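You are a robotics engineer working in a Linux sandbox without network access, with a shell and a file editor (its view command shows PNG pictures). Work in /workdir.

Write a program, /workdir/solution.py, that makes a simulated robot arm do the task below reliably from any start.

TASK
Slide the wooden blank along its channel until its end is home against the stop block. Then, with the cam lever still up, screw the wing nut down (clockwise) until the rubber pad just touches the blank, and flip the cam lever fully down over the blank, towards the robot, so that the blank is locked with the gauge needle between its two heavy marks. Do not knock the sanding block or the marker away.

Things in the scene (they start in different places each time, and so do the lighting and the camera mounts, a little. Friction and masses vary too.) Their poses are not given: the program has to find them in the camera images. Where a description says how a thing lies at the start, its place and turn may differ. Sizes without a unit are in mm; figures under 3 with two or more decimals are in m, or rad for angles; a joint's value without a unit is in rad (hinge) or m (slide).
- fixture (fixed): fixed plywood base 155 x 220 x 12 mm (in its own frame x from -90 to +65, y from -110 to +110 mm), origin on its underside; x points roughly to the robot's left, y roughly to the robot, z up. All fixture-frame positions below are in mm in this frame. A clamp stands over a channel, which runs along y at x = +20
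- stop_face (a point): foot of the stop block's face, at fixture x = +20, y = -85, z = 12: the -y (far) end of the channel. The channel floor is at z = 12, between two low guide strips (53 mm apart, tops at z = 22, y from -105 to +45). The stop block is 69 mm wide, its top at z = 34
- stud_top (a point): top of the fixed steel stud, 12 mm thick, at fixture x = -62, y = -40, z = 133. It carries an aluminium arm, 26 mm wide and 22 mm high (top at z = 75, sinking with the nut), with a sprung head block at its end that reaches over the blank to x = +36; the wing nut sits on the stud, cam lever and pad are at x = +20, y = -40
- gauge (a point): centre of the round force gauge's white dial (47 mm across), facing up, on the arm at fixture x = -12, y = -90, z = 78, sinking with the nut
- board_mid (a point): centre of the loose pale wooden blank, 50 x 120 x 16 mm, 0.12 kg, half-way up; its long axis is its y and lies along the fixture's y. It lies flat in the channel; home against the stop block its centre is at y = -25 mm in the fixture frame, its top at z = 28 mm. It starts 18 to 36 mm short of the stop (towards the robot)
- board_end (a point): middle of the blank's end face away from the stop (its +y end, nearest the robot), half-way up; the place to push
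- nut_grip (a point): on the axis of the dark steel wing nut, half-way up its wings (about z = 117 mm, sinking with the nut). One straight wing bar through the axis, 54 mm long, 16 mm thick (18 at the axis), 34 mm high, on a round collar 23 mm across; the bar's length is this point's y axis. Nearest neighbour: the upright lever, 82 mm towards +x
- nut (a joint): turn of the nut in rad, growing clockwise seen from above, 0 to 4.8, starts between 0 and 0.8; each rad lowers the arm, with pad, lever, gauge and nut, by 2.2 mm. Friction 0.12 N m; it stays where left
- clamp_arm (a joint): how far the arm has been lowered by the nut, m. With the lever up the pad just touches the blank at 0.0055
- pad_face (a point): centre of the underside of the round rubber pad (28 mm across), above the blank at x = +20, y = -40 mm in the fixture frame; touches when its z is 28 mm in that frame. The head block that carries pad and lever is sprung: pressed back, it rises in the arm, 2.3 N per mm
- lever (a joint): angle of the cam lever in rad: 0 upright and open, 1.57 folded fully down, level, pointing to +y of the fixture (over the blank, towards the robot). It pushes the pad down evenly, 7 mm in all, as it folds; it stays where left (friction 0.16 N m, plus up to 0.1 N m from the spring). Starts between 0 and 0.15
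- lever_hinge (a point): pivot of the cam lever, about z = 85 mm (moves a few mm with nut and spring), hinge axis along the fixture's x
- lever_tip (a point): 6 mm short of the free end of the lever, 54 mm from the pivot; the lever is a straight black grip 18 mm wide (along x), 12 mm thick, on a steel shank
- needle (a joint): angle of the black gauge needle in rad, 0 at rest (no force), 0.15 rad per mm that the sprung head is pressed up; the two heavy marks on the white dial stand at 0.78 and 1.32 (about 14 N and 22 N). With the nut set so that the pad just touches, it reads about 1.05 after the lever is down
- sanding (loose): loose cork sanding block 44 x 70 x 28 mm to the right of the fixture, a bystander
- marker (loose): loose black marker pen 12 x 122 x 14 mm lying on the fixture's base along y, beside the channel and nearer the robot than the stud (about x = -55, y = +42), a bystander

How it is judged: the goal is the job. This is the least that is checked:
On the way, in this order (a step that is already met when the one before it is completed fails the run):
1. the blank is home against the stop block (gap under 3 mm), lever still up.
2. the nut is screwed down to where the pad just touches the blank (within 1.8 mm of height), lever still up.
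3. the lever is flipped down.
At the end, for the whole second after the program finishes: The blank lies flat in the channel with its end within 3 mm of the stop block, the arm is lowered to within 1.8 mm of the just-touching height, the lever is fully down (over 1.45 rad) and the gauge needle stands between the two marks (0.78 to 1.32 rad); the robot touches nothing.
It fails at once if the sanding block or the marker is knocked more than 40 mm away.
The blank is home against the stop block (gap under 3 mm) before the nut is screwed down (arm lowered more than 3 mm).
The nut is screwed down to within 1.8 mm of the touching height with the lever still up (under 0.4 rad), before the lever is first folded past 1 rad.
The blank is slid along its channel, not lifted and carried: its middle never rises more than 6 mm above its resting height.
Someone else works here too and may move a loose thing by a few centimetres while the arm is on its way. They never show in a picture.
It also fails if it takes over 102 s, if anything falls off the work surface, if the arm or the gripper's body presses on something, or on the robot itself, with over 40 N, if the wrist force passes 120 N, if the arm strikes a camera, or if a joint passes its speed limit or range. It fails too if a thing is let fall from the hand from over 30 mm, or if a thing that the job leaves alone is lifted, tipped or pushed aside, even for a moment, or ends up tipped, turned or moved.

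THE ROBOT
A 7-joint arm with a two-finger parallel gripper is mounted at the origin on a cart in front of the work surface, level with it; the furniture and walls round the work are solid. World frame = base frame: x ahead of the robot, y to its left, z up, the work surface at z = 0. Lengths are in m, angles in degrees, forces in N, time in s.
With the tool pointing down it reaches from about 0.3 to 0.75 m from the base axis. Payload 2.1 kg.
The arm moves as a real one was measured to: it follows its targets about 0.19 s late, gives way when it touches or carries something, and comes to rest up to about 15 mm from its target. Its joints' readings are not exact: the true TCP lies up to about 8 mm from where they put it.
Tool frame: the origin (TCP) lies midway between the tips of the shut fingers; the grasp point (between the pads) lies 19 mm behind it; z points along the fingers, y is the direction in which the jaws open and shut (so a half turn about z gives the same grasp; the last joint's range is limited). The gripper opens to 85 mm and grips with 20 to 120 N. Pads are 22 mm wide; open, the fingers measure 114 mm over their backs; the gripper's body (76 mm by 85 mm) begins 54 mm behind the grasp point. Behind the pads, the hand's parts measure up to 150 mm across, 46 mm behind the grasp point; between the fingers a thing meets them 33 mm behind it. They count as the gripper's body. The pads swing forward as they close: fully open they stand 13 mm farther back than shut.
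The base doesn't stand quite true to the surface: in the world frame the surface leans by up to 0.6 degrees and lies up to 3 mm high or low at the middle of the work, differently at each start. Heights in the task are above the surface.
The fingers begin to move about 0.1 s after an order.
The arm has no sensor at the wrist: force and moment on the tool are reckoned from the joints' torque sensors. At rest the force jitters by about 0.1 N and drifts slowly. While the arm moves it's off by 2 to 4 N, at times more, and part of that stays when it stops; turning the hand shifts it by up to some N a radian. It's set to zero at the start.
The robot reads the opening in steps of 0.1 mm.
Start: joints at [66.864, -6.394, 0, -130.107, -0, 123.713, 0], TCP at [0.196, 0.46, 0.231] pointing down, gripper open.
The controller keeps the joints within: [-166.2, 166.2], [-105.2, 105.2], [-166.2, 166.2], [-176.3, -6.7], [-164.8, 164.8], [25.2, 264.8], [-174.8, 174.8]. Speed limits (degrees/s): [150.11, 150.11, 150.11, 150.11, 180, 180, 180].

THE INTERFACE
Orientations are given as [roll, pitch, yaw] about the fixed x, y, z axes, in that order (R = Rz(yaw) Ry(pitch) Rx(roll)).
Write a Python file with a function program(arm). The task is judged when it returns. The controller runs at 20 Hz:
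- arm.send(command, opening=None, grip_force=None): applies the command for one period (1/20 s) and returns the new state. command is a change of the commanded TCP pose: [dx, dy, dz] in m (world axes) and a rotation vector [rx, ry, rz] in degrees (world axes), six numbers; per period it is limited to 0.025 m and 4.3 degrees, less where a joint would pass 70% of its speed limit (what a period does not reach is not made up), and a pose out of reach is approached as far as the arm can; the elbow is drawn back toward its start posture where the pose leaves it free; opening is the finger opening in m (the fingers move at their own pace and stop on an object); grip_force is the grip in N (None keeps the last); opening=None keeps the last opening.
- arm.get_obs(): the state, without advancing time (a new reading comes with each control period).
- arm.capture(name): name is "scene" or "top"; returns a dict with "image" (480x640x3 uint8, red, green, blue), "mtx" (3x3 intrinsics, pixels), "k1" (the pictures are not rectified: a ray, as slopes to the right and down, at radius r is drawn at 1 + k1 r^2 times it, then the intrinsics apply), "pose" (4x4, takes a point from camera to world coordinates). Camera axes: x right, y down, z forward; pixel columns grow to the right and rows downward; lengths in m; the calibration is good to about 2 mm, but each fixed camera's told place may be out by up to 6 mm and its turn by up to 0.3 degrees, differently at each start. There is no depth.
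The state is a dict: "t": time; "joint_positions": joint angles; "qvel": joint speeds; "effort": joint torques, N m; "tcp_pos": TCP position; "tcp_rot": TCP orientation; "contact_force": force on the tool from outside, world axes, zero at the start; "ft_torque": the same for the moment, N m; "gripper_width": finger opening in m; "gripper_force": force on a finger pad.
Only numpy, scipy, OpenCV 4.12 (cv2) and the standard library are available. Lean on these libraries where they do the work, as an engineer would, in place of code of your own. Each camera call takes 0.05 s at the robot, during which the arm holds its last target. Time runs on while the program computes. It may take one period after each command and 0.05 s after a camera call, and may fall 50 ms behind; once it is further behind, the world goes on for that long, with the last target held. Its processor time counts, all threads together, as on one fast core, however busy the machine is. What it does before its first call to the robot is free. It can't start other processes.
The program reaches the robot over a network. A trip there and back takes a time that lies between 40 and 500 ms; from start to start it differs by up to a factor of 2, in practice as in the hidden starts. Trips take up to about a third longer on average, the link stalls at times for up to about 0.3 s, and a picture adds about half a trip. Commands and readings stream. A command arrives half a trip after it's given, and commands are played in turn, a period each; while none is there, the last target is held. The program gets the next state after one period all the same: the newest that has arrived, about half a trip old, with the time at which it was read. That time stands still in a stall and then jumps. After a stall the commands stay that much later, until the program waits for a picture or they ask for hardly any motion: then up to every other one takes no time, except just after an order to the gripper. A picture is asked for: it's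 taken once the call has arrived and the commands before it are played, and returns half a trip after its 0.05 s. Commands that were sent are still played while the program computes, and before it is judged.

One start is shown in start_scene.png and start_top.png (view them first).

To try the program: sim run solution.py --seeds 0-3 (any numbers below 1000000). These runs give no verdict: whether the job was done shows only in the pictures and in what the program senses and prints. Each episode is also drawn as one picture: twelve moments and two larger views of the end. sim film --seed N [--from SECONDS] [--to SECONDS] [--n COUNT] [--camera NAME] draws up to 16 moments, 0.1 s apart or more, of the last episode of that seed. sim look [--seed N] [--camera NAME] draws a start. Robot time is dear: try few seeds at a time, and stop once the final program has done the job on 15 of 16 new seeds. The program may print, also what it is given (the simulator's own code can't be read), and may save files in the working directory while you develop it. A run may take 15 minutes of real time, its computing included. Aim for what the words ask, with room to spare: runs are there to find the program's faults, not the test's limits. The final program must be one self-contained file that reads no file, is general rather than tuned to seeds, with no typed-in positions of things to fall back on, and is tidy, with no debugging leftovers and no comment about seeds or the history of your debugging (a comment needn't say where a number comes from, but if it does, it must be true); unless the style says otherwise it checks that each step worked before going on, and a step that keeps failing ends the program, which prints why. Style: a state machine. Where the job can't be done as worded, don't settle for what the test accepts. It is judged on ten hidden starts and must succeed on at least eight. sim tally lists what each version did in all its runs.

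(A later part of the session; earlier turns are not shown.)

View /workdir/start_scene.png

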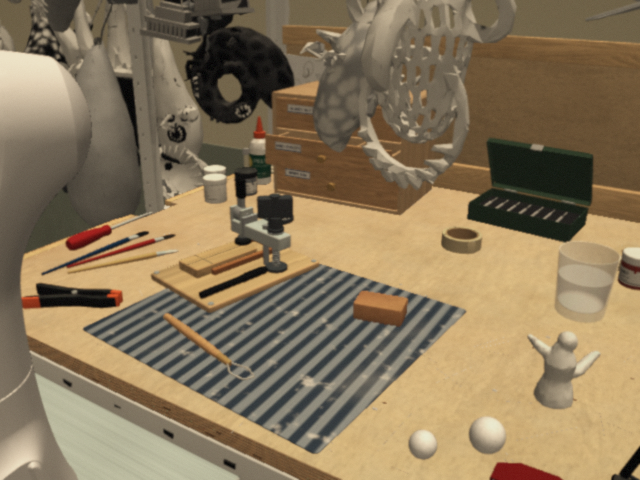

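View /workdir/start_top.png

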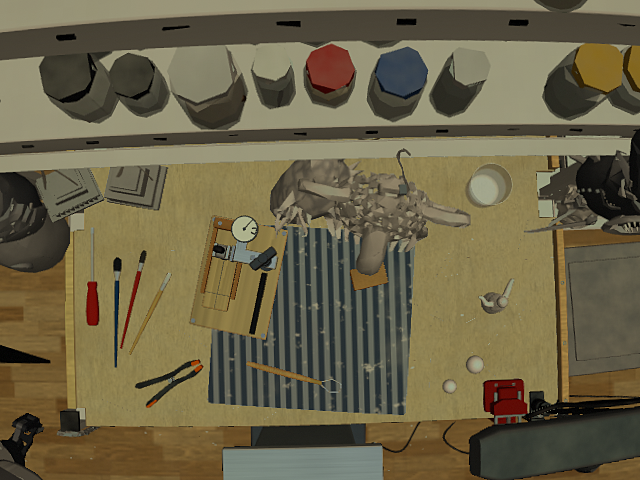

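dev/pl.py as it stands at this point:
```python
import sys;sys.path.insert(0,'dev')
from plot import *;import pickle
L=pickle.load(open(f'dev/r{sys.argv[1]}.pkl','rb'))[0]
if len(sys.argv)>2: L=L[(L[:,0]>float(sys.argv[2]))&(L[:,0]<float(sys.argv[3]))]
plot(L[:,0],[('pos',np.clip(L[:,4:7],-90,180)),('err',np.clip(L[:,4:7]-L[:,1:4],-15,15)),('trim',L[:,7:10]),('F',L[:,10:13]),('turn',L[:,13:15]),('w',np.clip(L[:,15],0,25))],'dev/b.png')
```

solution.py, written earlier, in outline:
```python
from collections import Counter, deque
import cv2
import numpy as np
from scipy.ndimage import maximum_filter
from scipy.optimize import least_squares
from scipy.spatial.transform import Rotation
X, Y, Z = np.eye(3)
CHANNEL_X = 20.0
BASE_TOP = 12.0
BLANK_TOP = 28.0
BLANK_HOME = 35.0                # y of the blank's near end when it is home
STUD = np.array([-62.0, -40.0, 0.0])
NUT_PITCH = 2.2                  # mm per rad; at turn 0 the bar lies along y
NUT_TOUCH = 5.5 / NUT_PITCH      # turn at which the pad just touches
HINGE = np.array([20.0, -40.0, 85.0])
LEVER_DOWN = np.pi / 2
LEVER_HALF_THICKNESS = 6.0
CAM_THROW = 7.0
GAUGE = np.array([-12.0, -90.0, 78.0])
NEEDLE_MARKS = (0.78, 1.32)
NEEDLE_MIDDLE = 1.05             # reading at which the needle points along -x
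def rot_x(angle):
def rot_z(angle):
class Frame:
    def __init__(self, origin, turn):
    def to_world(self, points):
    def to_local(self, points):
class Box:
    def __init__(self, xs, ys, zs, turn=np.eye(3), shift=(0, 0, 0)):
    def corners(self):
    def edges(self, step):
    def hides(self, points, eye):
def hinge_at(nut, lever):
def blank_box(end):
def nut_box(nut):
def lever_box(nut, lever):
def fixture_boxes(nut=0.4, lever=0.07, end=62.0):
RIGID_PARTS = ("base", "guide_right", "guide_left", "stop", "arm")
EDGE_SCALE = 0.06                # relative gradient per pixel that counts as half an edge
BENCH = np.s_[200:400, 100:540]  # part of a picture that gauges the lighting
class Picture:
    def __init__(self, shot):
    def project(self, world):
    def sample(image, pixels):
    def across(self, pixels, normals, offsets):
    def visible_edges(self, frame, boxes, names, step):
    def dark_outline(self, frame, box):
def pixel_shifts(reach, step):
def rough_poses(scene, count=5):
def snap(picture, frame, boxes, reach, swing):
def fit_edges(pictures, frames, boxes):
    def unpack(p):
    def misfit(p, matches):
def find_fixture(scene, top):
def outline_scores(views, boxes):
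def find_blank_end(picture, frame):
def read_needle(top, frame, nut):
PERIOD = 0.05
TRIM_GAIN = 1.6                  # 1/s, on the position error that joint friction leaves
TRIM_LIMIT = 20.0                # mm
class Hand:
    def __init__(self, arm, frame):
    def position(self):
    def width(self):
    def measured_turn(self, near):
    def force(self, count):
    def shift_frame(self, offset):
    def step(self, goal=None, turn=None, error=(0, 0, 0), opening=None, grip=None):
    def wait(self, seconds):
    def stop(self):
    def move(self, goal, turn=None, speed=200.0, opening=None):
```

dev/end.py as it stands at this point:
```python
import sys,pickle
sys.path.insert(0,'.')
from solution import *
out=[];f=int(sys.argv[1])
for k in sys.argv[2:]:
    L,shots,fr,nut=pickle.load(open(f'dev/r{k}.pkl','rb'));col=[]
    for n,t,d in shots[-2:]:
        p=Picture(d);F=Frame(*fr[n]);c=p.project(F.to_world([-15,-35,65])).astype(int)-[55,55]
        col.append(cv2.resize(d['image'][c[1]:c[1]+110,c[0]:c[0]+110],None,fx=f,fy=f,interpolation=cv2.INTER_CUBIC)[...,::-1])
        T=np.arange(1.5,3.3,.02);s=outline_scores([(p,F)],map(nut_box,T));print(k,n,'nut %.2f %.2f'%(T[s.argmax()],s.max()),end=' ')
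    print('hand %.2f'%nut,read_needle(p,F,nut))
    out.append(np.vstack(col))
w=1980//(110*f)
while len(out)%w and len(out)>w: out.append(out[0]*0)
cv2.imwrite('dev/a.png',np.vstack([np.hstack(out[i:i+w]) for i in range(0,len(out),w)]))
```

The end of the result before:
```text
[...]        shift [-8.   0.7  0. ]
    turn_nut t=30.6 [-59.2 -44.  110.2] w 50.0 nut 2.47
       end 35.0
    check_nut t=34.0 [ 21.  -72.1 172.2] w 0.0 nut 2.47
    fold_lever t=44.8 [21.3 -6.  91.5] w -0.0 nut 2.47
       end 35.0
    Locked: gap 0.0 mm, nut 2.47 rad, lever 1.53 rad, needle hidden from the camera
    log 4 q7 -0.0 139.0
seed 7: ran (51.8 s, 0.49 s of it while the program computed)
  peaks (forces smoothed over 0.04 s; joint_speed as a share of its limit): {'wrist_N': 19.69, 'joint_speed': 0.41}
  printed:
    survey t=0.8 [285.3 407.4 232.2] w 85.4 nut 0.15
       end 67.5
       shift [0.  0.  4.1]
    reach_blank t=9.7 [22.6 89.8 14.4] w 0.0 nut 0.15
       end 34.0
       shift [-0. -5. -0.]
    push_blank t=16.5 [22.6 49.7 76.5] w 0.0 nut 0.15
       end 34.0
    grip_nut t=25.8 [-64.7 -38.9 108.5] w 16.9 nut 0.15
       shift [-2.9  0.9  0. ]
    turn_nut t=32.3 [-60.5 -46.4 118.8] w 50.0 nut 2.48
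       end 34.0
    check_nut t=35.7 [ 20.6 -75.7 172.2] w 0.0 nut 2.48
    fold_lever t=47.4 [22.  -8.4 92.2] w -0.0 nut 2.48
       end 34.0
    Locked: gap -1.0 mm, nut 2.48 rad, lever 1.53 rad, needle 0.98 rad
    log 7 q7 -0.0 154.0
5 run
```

```bash
cd /workdir; python3 dev/pl.py 3 28 40; sim film --seed 5 --from 32 --to 37.8 --n 6; sim film --seed 5 --from 32 --to 37.8 --n 4 --camera top; python3 - <<'E'
import pickle,numpy as np
np.set_printoptions(precision=1,suppress=True,linewidth=200)
L=pickle.load(open('dev/r3.pkl','rb'))[0]
for r in L[L[:,0]>32][::4]: print(r[0].round(2),r[1:4],r[4:7],r[7:10],r[10:13],r[16:23],r[23:])
E
```

```text
picture: /workdir/pics/part_0_5.png
picture: /workdir/pics/part_1_5.png
32.03 [ 18.8 -71.5 175. ] [-22.7 -54.5 176. ] [-0.7  0.3 -2.8] [-3.7 -3.8  0.2] [  12.7   16.    -4.  -109.8    2.5  127.1   -4. ] [-179.2   -1.4   11.4]
32.22 [ 20. -72. 175.] [  9.4 -63.9 175.5] [-0.7  0.3 -2.8] [ 0.5 -5.1  0.5] [  15.2   19.1   -4.  -105.3    2.5  125.7   10.4] [-179.    -1.2   -0.4]
32.42 [ 20. -72. 175.] [ 17.8 -70.7 172.6] [-0.7  0.3 -2.8] [-4.7 -3.4  0.3] [  15.9   21.    -4.2 -102.9    2.5  124.9   16. ] [-179.2   -1.    -5.4]
32.62 [ 20. -72. 175.] [ 17.6 -72.7 171.8] [-0.7  0.3 -2.8] [-4.6 -3.2  0.9] [  15.9   21.4   -4.3 -102.4    2.5  124.8   16.9] [-179.2   -0.9   -6.4]
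33.05 [ 20.  -71.5 175. ] [ 17.6 -73.  172.2] [-0.7  0.3 -2.8] [-4.2 -3.6  0.1] [  15.9   21.4   -4.3 -102.3    2.5  124.7   17.2] [-179.2   -0.9   -6.7]
33.24 [ 20.  -70.6 175. ] [ 17.6 -73.  172.2] [-0.7  0.3 -2.8] [-4.2 -3.7  0.2] [  15.9   21.4   -4.3 -102.3    2.5  124.7   17.2] [-179.2   -0.9   -6.7]
33.44 [ 20.  -70.5 168.5] [ 17.7 -72.9 172.1] [-0.7  0.3 -2.8] [-4.2 -3.8  0.2] [  15.8   21.4   -4.2 -102.3    2.5  124.7   17.2] [-179.2   -0.9   -6.7]
33.65 [ 20.  -70.5 155.4] [ 17.9 -72.7 171.3] [-0.7  0.3 -2.8] [-4.5 -4.3  0.8] [  15.6   21.5   -3.9 -102.3    2.5  124.7   17.3] [-179.1   -0.8   -6.8]
33.85 [ 20.  -70.5 154.6] [ 17.3 -70.2 165.7] [-0.7  0.3 -2.8] [-4.1 -7.   1.6] [  15.3   21.8   -3.6 -102.5    2.3  124.7   17.4] [-179.3   -0.3   -6.8]
33.94 [ 20.  -70.5 154.6] [ 17.1 -68.6 163. ] [-0.7  0.3 -2.8] [-4.2 -6.8  1.8] [  15.3   21.9   -3.5 -102.7    2.3  124.7   17.5] [-179.4   -0.    -6.8]
34.24 [ 20.  -70.5 154.6] [ 16.7 -67.4 160.6] [-0.7  0.3 -2.8] [-0.5 -6.5  2.2] [  15.    22.1   -3.2 -102.8    2.1  124.7   17.6] [-179.5    0.2   -6.7]
34.44 [ 20.  -70.5 154.6] [ 16.7 -67.4 160.5] [ 0.3 -0.7 -4.7] [-0.8 -6.3  2.2] [  14.9   22.1   -3.1 -102.8    2.   124.7   17.6] [-179.5    0.2   -6.7]
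34.64 [ 20.  -70.5 154.6] [ 16.7 -67.3 160.3] [ 1.4 -1.7 -6.6] [-0.6 -6.3  2.3] [  14.7   22.1   -2.9 -102.8    2.   124.7   17.7] [-179.5    0.2   -6.7]
34.84 [ 20.  -70.5 154.6] [ 16.5 -67.2 159.6] [ 2.5 -2.7 -8.3] [-0.6 -6.3  1.8] [  14.6   22.1   -2.7 -102.8    1.9  124.7   17.7] [-179.6    0.3   -6.8]
35.05 [ 20.  -70.5 154.6] [ 16.4 -67.1 159. ] [ 3.6 -3.8 -9.9] [-0.6 -6.1  2.5] [  14.4   22.2   -2.6 -102.8    1.8  124.7   17.8] [-179.6    0.3   -6.8]
35.24 [ 20.  -70.5 154.6] [ 16.3 -67.  158.5] [  4.7  -4.9 -11.3] [-0.9 -6.3  2. ] [  14.3   22.2   -2.5 -102.8    1.7  124.7   17.9] [-179.6    0.4   -6.8]
35.44 [ 20.  -70.5 154.6] [ 16.3 -66.9 158.1] [  5.9  -6.  -12.5] [-0.6 -6.1  1.9] [  14.2   22.3   -2.3 -102.8    1.6  124.7   18. ] [-179.7    0.4   -6.8]
35.65 [ 20.  -70.5 154.6] [ 16.3 -66.8 157.7] [  7.1  -7.2 -13.6] [-0.8 -6.2  1.9] [  14.1   22.3   -2.2 -102.8    1.5  124.8   18. ] [-179.7    0.4   -6.8]
35.83 [ 20.  -70.5 154.6] [ 16.3 -67.  157.5] [  8.3  -8.4 -14.6] [-0.7 -5.8  1.9] [  14.    22.3   -2.1 -102.8    1.5  124.8   18.1] [-179.7    0.4   -6.9]
36.05 [ 20.  -70.5 154.6] [ 16.3 -67.2 157.2] [  9.5  -9.5 -15.4] [-0.5 -5.7  2. ] [  13.9   22.4   -2.  -102.8    1.4  124.9   18.1] [-179.7    0.4   -6.9]
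36.24 [ 20.  -70.5 154.6] [ 16.3 -67.3 157. ] [ 10.7 -10.5 -16.3] [-0.1 -5.9  1.9] [  13.9   22.4   -1.9 -102.8    1.4  124.9   18.2] [-179.7    0.3   -6.9]
36.45 [ 20.  -70.5 154.6] [ 16.3 -67.4 156.8] [ 10.7 -10.5 -16.3] [ 0.1 -6.   2.1] [  13.8   22.4   -1.9 -102.8    1.3  124.9   18.3] [-179.7    0.3   -6.9]
36.65 [ 20.  -70.5 147.9] [ 16.3 -67.6 156.7] [ 11.9 -11.5 -16.3] [ 0.  -6.2  1.8] [  13.7   22.4   -1.8 -102.8    1.3  125.    18.3] [-179.7    0.3   -6.9]
36.85 [ 20.  -70.5 141.2] [ 16.3 -68.  156.1] [ 13.  -12.4 -16.3] [-0.6 -5.9  1.8] [  13.7   22.5   -1.7 -102.8    1.2  125.1   18.4] [-179.8    0.2   -6.9]
37.05 [ 20.  -70.5 134.6] [ 16.4 -68.8 154. ] [ 14.2 -13.1 -16.3] [-1.3 -5.2  1.6] [  13.6   22.7   -1.6 -102.9    1.1  125.5   18.4] [-179.8    0.1   -7. ]
37.19 [ 20.  -70.5 127.9] [ 16.5 -68.9 150.3] [ 15.3 -13.6 -16.3] [-1.  -5.3  0.8] [  13.6   22.9   -1.6 -103.1    1.1  126.    18.5] [-179.8    0.    -7. ]
37.45 [ 20.  -70.5 124.6] [ 16.8 -68.8 142.5] [ 16.5 -14.1 -16.3] [-1.6 -4.   1. ] [  13.5   23.5   -1.5 -103.4    1.   127.    18.5] [-179.8    0.    -7. ]
37.65 [ 20.  -70.5 124.6] [ 17.  -68.6 139.5] [ 17.5 -14.7 -16.3] [-2.6 -5.   1.2] [  13.5   23.7   -1.5 -103.6    1.   127.3   18.6] [-179.8    0.    -7. ]
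```

View /workdir/pics/part_0_5.png

View /workdir/pics/part_1_5.png

```bash
cd /workdir; python3 - <<'E'
import pickle,numpy as np,cv2
L,shots,fr,nut=pickle.load(open('dev/r3.pkl','rb'))
print([(n,t) for n,t,d in shots],fr)
u=lambda im:cv2.resize((255*(im/255.)**.7).astype(np.uint8),None,fx=3,fy=3,interpolation=cv2.INTER_CUBIC)[...,::-1]
cv2.imwrite('dev/a.png',np.vstack([np.hstack([u(shots[0][2]['image'][:200,60:380]),u(shots[-1][2]['image'][:200,60:380])]),u(shots[1][2]['image'][60:260])]))
E
```

View /workdir/dev/a.png

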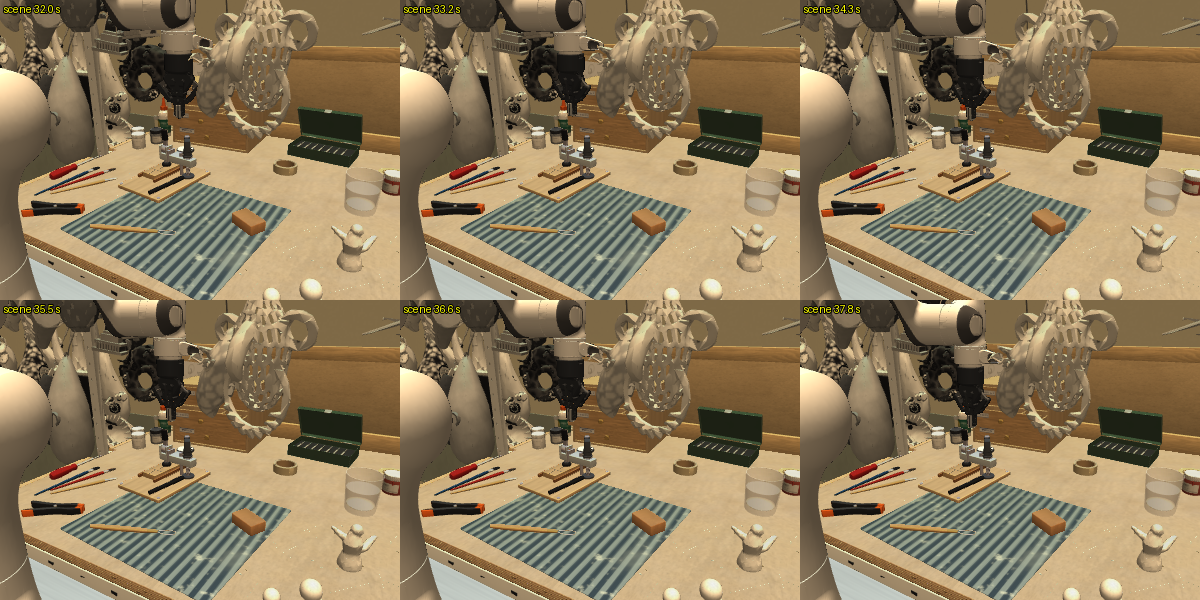

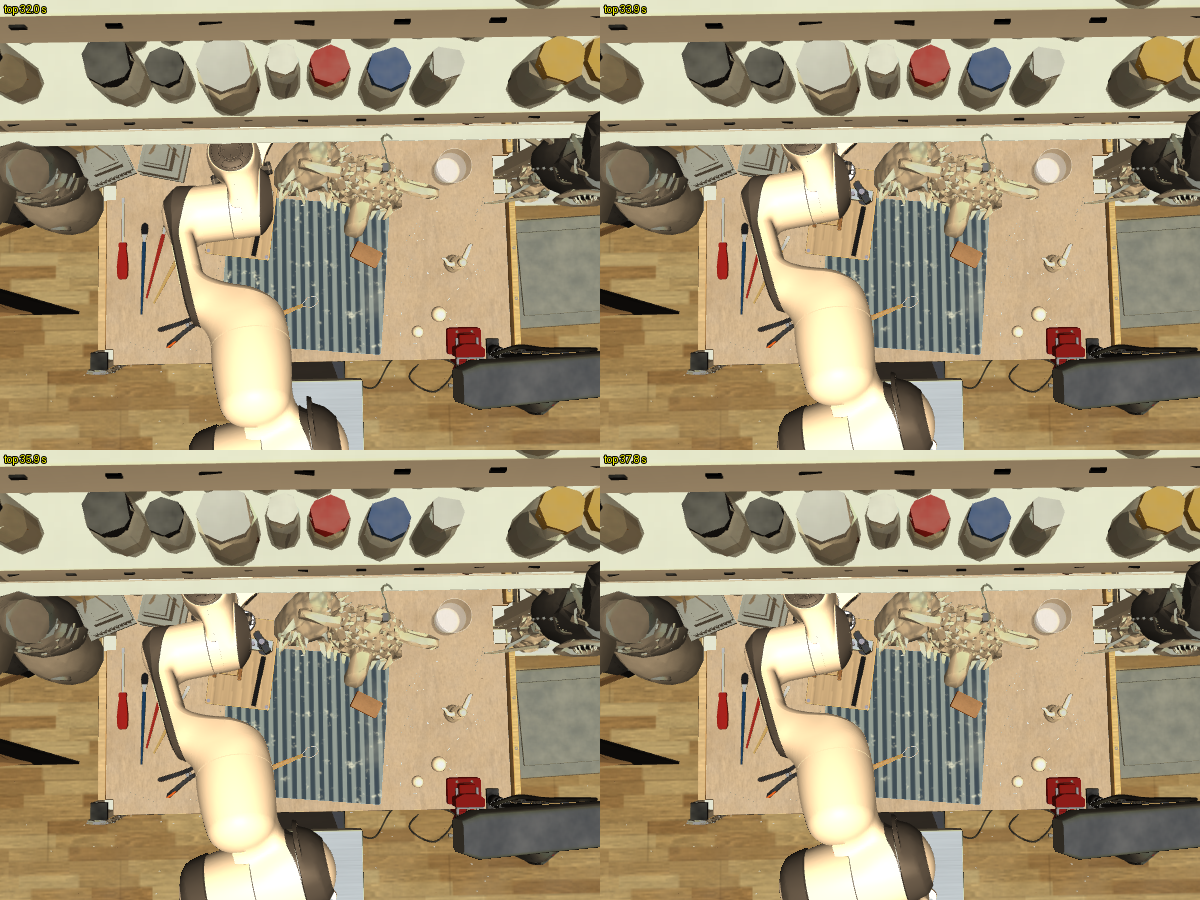

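```text
[('scene', 0.1167), ('top', 0.5), ('scene', 4.7667), ('scene', 15.5333), ('scene', 21.275), ('scene', 32.8917)] {'scene': (array([5.56220022e-01, 1.35520720e-01, 2.25677990e-04]), array([[ 0.12694727, -0.99190407, -0.00327127],
       [ 0.99182753,  0.12697848, -0.01243412],
       [ 0.01274883, -0.00166606,  0.99991734]])), 'top': (array([ 0.56032129,  0.13528068, -0.00120513]), array([[ 0.12694727, -0.99190407, -0.00327127],
       [ 0.99182753,  0.12697848, -0.01243412],
       [ 0.01274883, -0.00166606,  0.99991734]]))}
```

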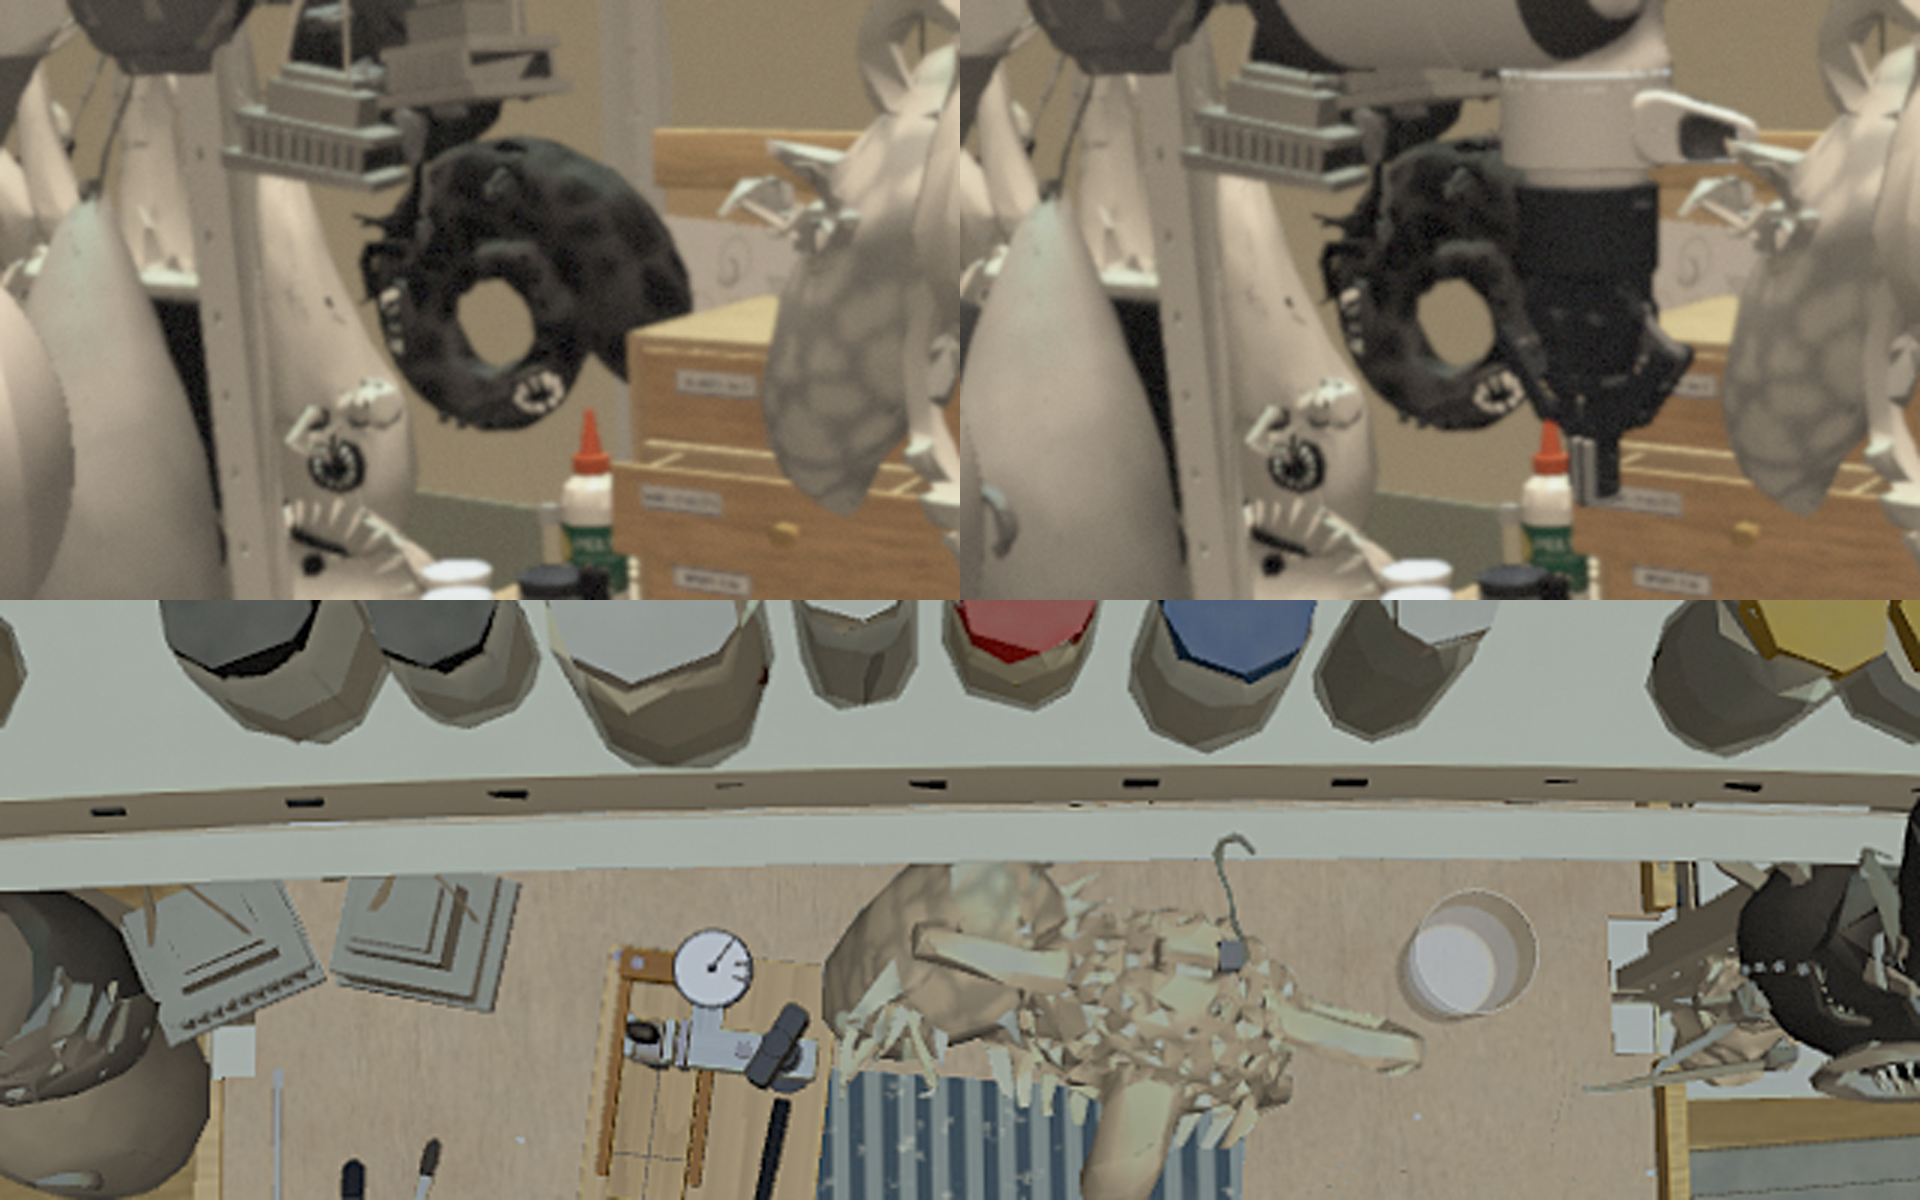

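```bash
cd /workdir; cat > dev/kin.py <<'E'
import numpy as np
DH=[(0,.333,0),(0,0,-90),(0,.316,90),(.0825,0,90),(-.0825,.384,-90),(0,0,90),(.088,0,90)]
def fk(q):
    T=np.eye(4);out=[]
    for (a,d,al),t in zip(DH,np.radians(q)):
        al=np.radians(al);ca,sa,c,s=np.cos(al),np.sin(al),np.cos(t),np.sin(t)
        T=T@np.array([[c,-s,0,a],[s*ca,c*ca,-sa,-d*sa],[s*sa,c*sa,ca,d*ca],[0,0,0,1]]);out.append(T)
    return out
E
cat > dev/t2.py <<'E'
exec(open('dev/t.py').read().split('d=L(1)')[0])
import sys;sys.path.insert(0,'dev')
from kin import fk
d=L(5)
S=lambda x,y:(60+x/3,y/3);T=lambda x,y:(x/3,60+(y-600)/3)
for n,s,t in [('R near-left',S(385,105),T(330,980)),('R near-right',S(510,100),T(493,1010)),('R far-right',S(570,85),T(520,880)),('L near-left',S(225,165),T(168,1045)),('L near-right',S(372,188),T(328,982))]:
    print(n,tri(d,s,t))
F=fk([66.864,-6.394,0,-130.107,0,123.713,0]);print('j7 origin',F[6][:3,3])
for q in ([15.3,21.8,-3.6,-102.5,2.3,124.7,17.4],[15,22.1,-3.2,-102.8,2.1,124.7,17.6],[13.7,22.4,-1.8,-102.8,1.3,125,18.3],[13.5,23.7,-1.5,-103.6,1,127.3,18.6]):
    F=fk(q);print('wrist',F[4][:3,3],'y5',F[4][:3,1],'z5',F[4][:3,2],'cap',(F[4]@[0,.12,0,1])[:3])
for k in range(8):
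    Lg=pickle.load(open(f'dev/r{k}.pkl','rb'))[0];Lg=Lg[Lg[:,0]>4]
    C=np.array([(fk(q)[4]@[0,.12,0,1])[:3] for q in Lg[:,16:23]]);i=(C[:,0]+C[:,1]).argmax()
    print(k,'cap most far-left',C[i],'max trim',abs(Lg[:,7:10]).max(0).round(1))
E
python3 dev/t2.py; python3 - <<'E'
import pickle,numpy as np,cv2
d=pickle.load(open('/workdir/dev/g5.pkl','rb'));e=pickle.load(open('/workdir/dev/g11.pkl','rb'))
u=lambda im:cv2.resize((255*(im/255.)**.7).astype(np.uint8),None,fx=6,fy=6,interpolation=cv2.INTER_CUBIC)[...,::-1]
cv2.imwrite('/workdir/dev/a.png',np.hstack([u(d['scene']['image'][:100,120:280]),u(d['top']['image'][130:230,30:190])]))
E
```

View /workdir/dev/a.png

```text
R near-left (array([0.5953, 0.2715, 0.3846]), np.float64(0.0011094425523041828))
R near-right (array([0.581 , 0.1829, 0.3876]), np.float64(0.007200098067500886))
R far-right (array([0.6388, 0.1763, 0.3924]), np.float64(0.0023746845291230203))
L near-left (array([0.5689, 0.3678, 0.3544]), np.float64(0.000212323189310325))
L near-right (array([0.6001, 0.2868, 0.3405]), np.float64(0.0014348392840752779))
j7 origin [0.1965 0.4598 0.5117]
wrist [0.5449 0.1181 0.4479] y5 [-0.185   0.9827  0.0099] z5 [ 0.8113  0.1584 -0.5628] cap [0.5227 0.2361 0.4491]
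wrist [0.5447 0.1185 0.443 ] y5 [-0.188   0.9821  0.0091] z5 [ 0.8049  0.1593 -0.5716] cap [0.5221 0.2363 0.4441]
wrist [0.5455 0.1176 0.4399] y5 [-0.1957  0.9806  0.0066] z5 [ 0.8007  0.1637 -0.5762] cap [0.522  0.2353 0.4407]
wrist [0.5454 0.1181 0.4222] y5 [-0.1997  0.9798  0.0034] z5 [ 0.7791  0.1609 -0.6059] cap [0.5214 0.2357 0.4226]
0 cap most far-left [0.4663 0.1966 0.4098] max trim [2.9 4.9 7.2]
1 cap most far-left [0.5429 0.1661 0.4116] max trim [7.  5.5 7. ]
2 cap most far-left [0.5201 0.1684 0.412 ] max trim [5.5 5.4 8.3]
3 cap most far-left [0.5231 0.236  0.4517] max trim [17.7 14.8 16.3]
4 cap most far-left [0.5307 0.1305 0.4108] max trim [3.7 6.2 7.8]
5 cap most far-left [0.4825 0.1862 0.4053] max trim [1.8 7.  8.4]
6 cap most far-left [0.5608 0.1533 0.4148] max trim [2.9 4.2 7.1]
7 cap most far-left [0.5195 0.2208 0.4118] max trim [11.9 15.6 13.8]
```

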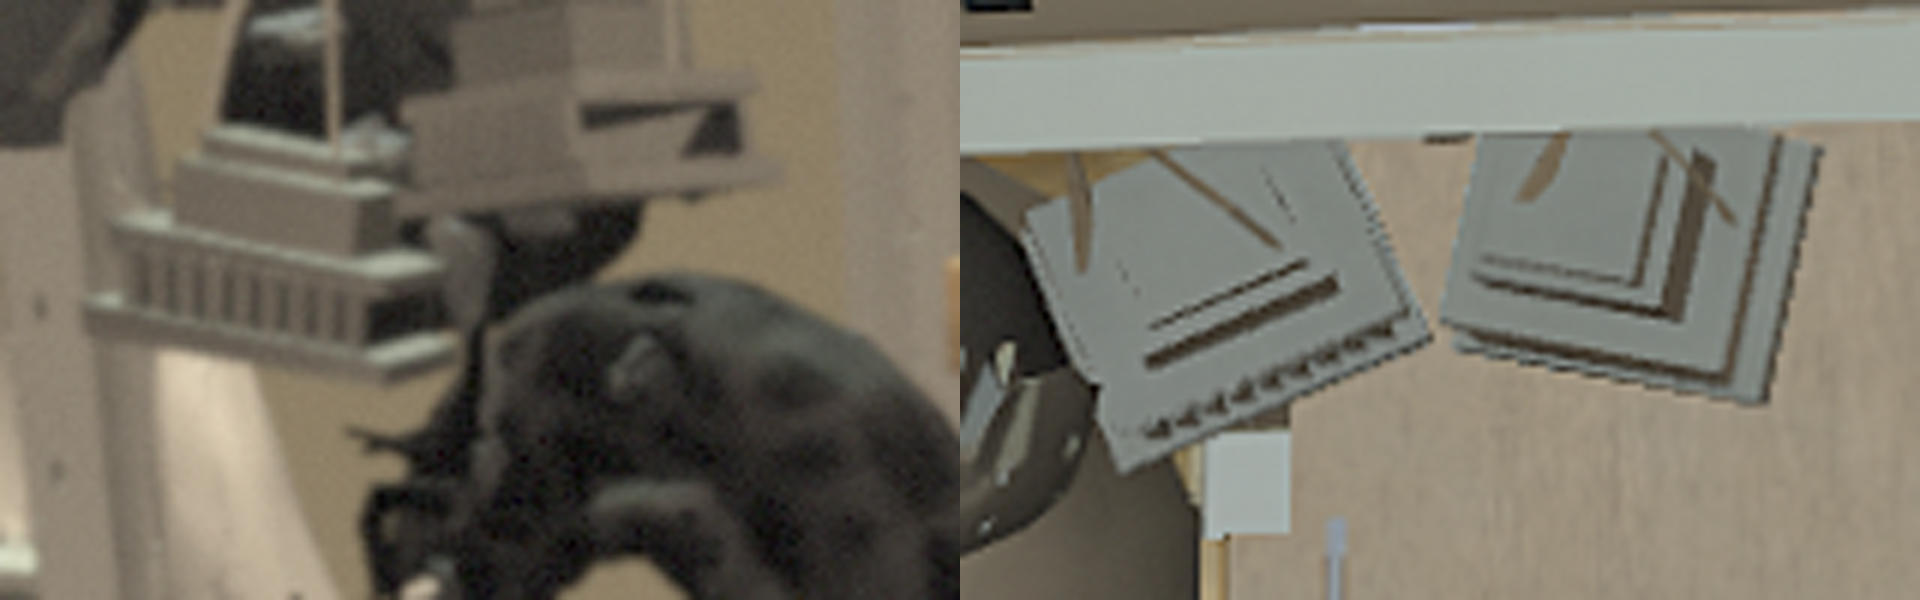

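```bash
cd /workdir; cat > dev/clear.py <<'E'
import sys,pickle,numpy as np
sys.path.insert(0,'dev')
from kin import fk
np.set_printoptions(precision=3,suppress=True,linewidth=160)
C=np.array([.58,.178,.385])
def clear(q):
    F=fk(q)
    h=np.array([(F[4]@[0,y,0,1])[:3] for y in np.linspace(0,.085,6)])
    c=np.array([(F[6]@[0,0,z,1])[:3] for z in np.linspace(-.04,.12,8)])
    return [1000*(np.linalg.norm(np.maximum(C-p,0),axis=1).min()-.045) for p in (h,c)]
if __name__=='__main__':
  for k in sys.argv[1:]:
    L=pickle.load(open(f'dev/r{k}.pkl','rb'))[0];D=np.array([clear(q) for q in L[:,16:23]])
    print(k,'housing/column clearance',D.min(0).round(),'at',L[D.argmin(0),0].round(1),'max trim',abs(L[:,7:10]).max(0).round(1))
E
python3 dev/clear.py 0 1 2 3 4 5 6 7; python3 dev/pl.py 7 32 49; python3 - <<'E'
import sys,pickle;sys.path.insert(0,'.')
from solution import *
g=np.stack(np.meshgrid(np.arange(.68,.52,-.0007),np.arange(.40,.10,-.0007),[.39],indexing='ij'),-1)[:,:,0]
T=[]
for k in range(12):
    d=pickle.load(open(f'dev/g{k}.pkl','rb'));p=Picture(d['top']);im=p.sample(d['top']['image'],p.project(g))[...,::-1].copy()
    cv2.rectangle(im,(0,0),(int((.4-.178)/.0007),int((.68-.58)/.0007)),(0,0,255));T.append(im)
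cv2.imwrite('dev/a.png',np.vstack([np.hstack(T[i*4:i*4+4]) for i in range(3)]))
E
```

View /workdir/dev/a.png

View /workdir/dev/b.png

```text
0 housing/column clearance [64. 40.] at [36.2 37.8] max trim [2.9 4.9 7.2]
1 housing/column clearance [12. 31.] at [38.8 46.7] max trim [7.  5.5 7. ]
2 housing/column clearance [28. 53.] at [39.4 47.9] max trim [5.5 5.4 8.3]
3 housing/column clearance [ 0. -3.] at [33.8 37.6] max trim [17.7 14.8 16.3]
4 housing/column clearance [ 50. 106.] at [38.5 46.4] max trim [3.7 6.2 7.8]
5 housing/column clearance [51. 51.] at [38.6 40.7] max trim [1.8 7.  8.4]
6 housing/column clearance [17. 37.] at [38. 46.] max trim [2.9 4.2 7.1]
7 housing/column clearance [5. 5.] at [38.6 44.7] max trim [11.9 15.6 13.8]
```

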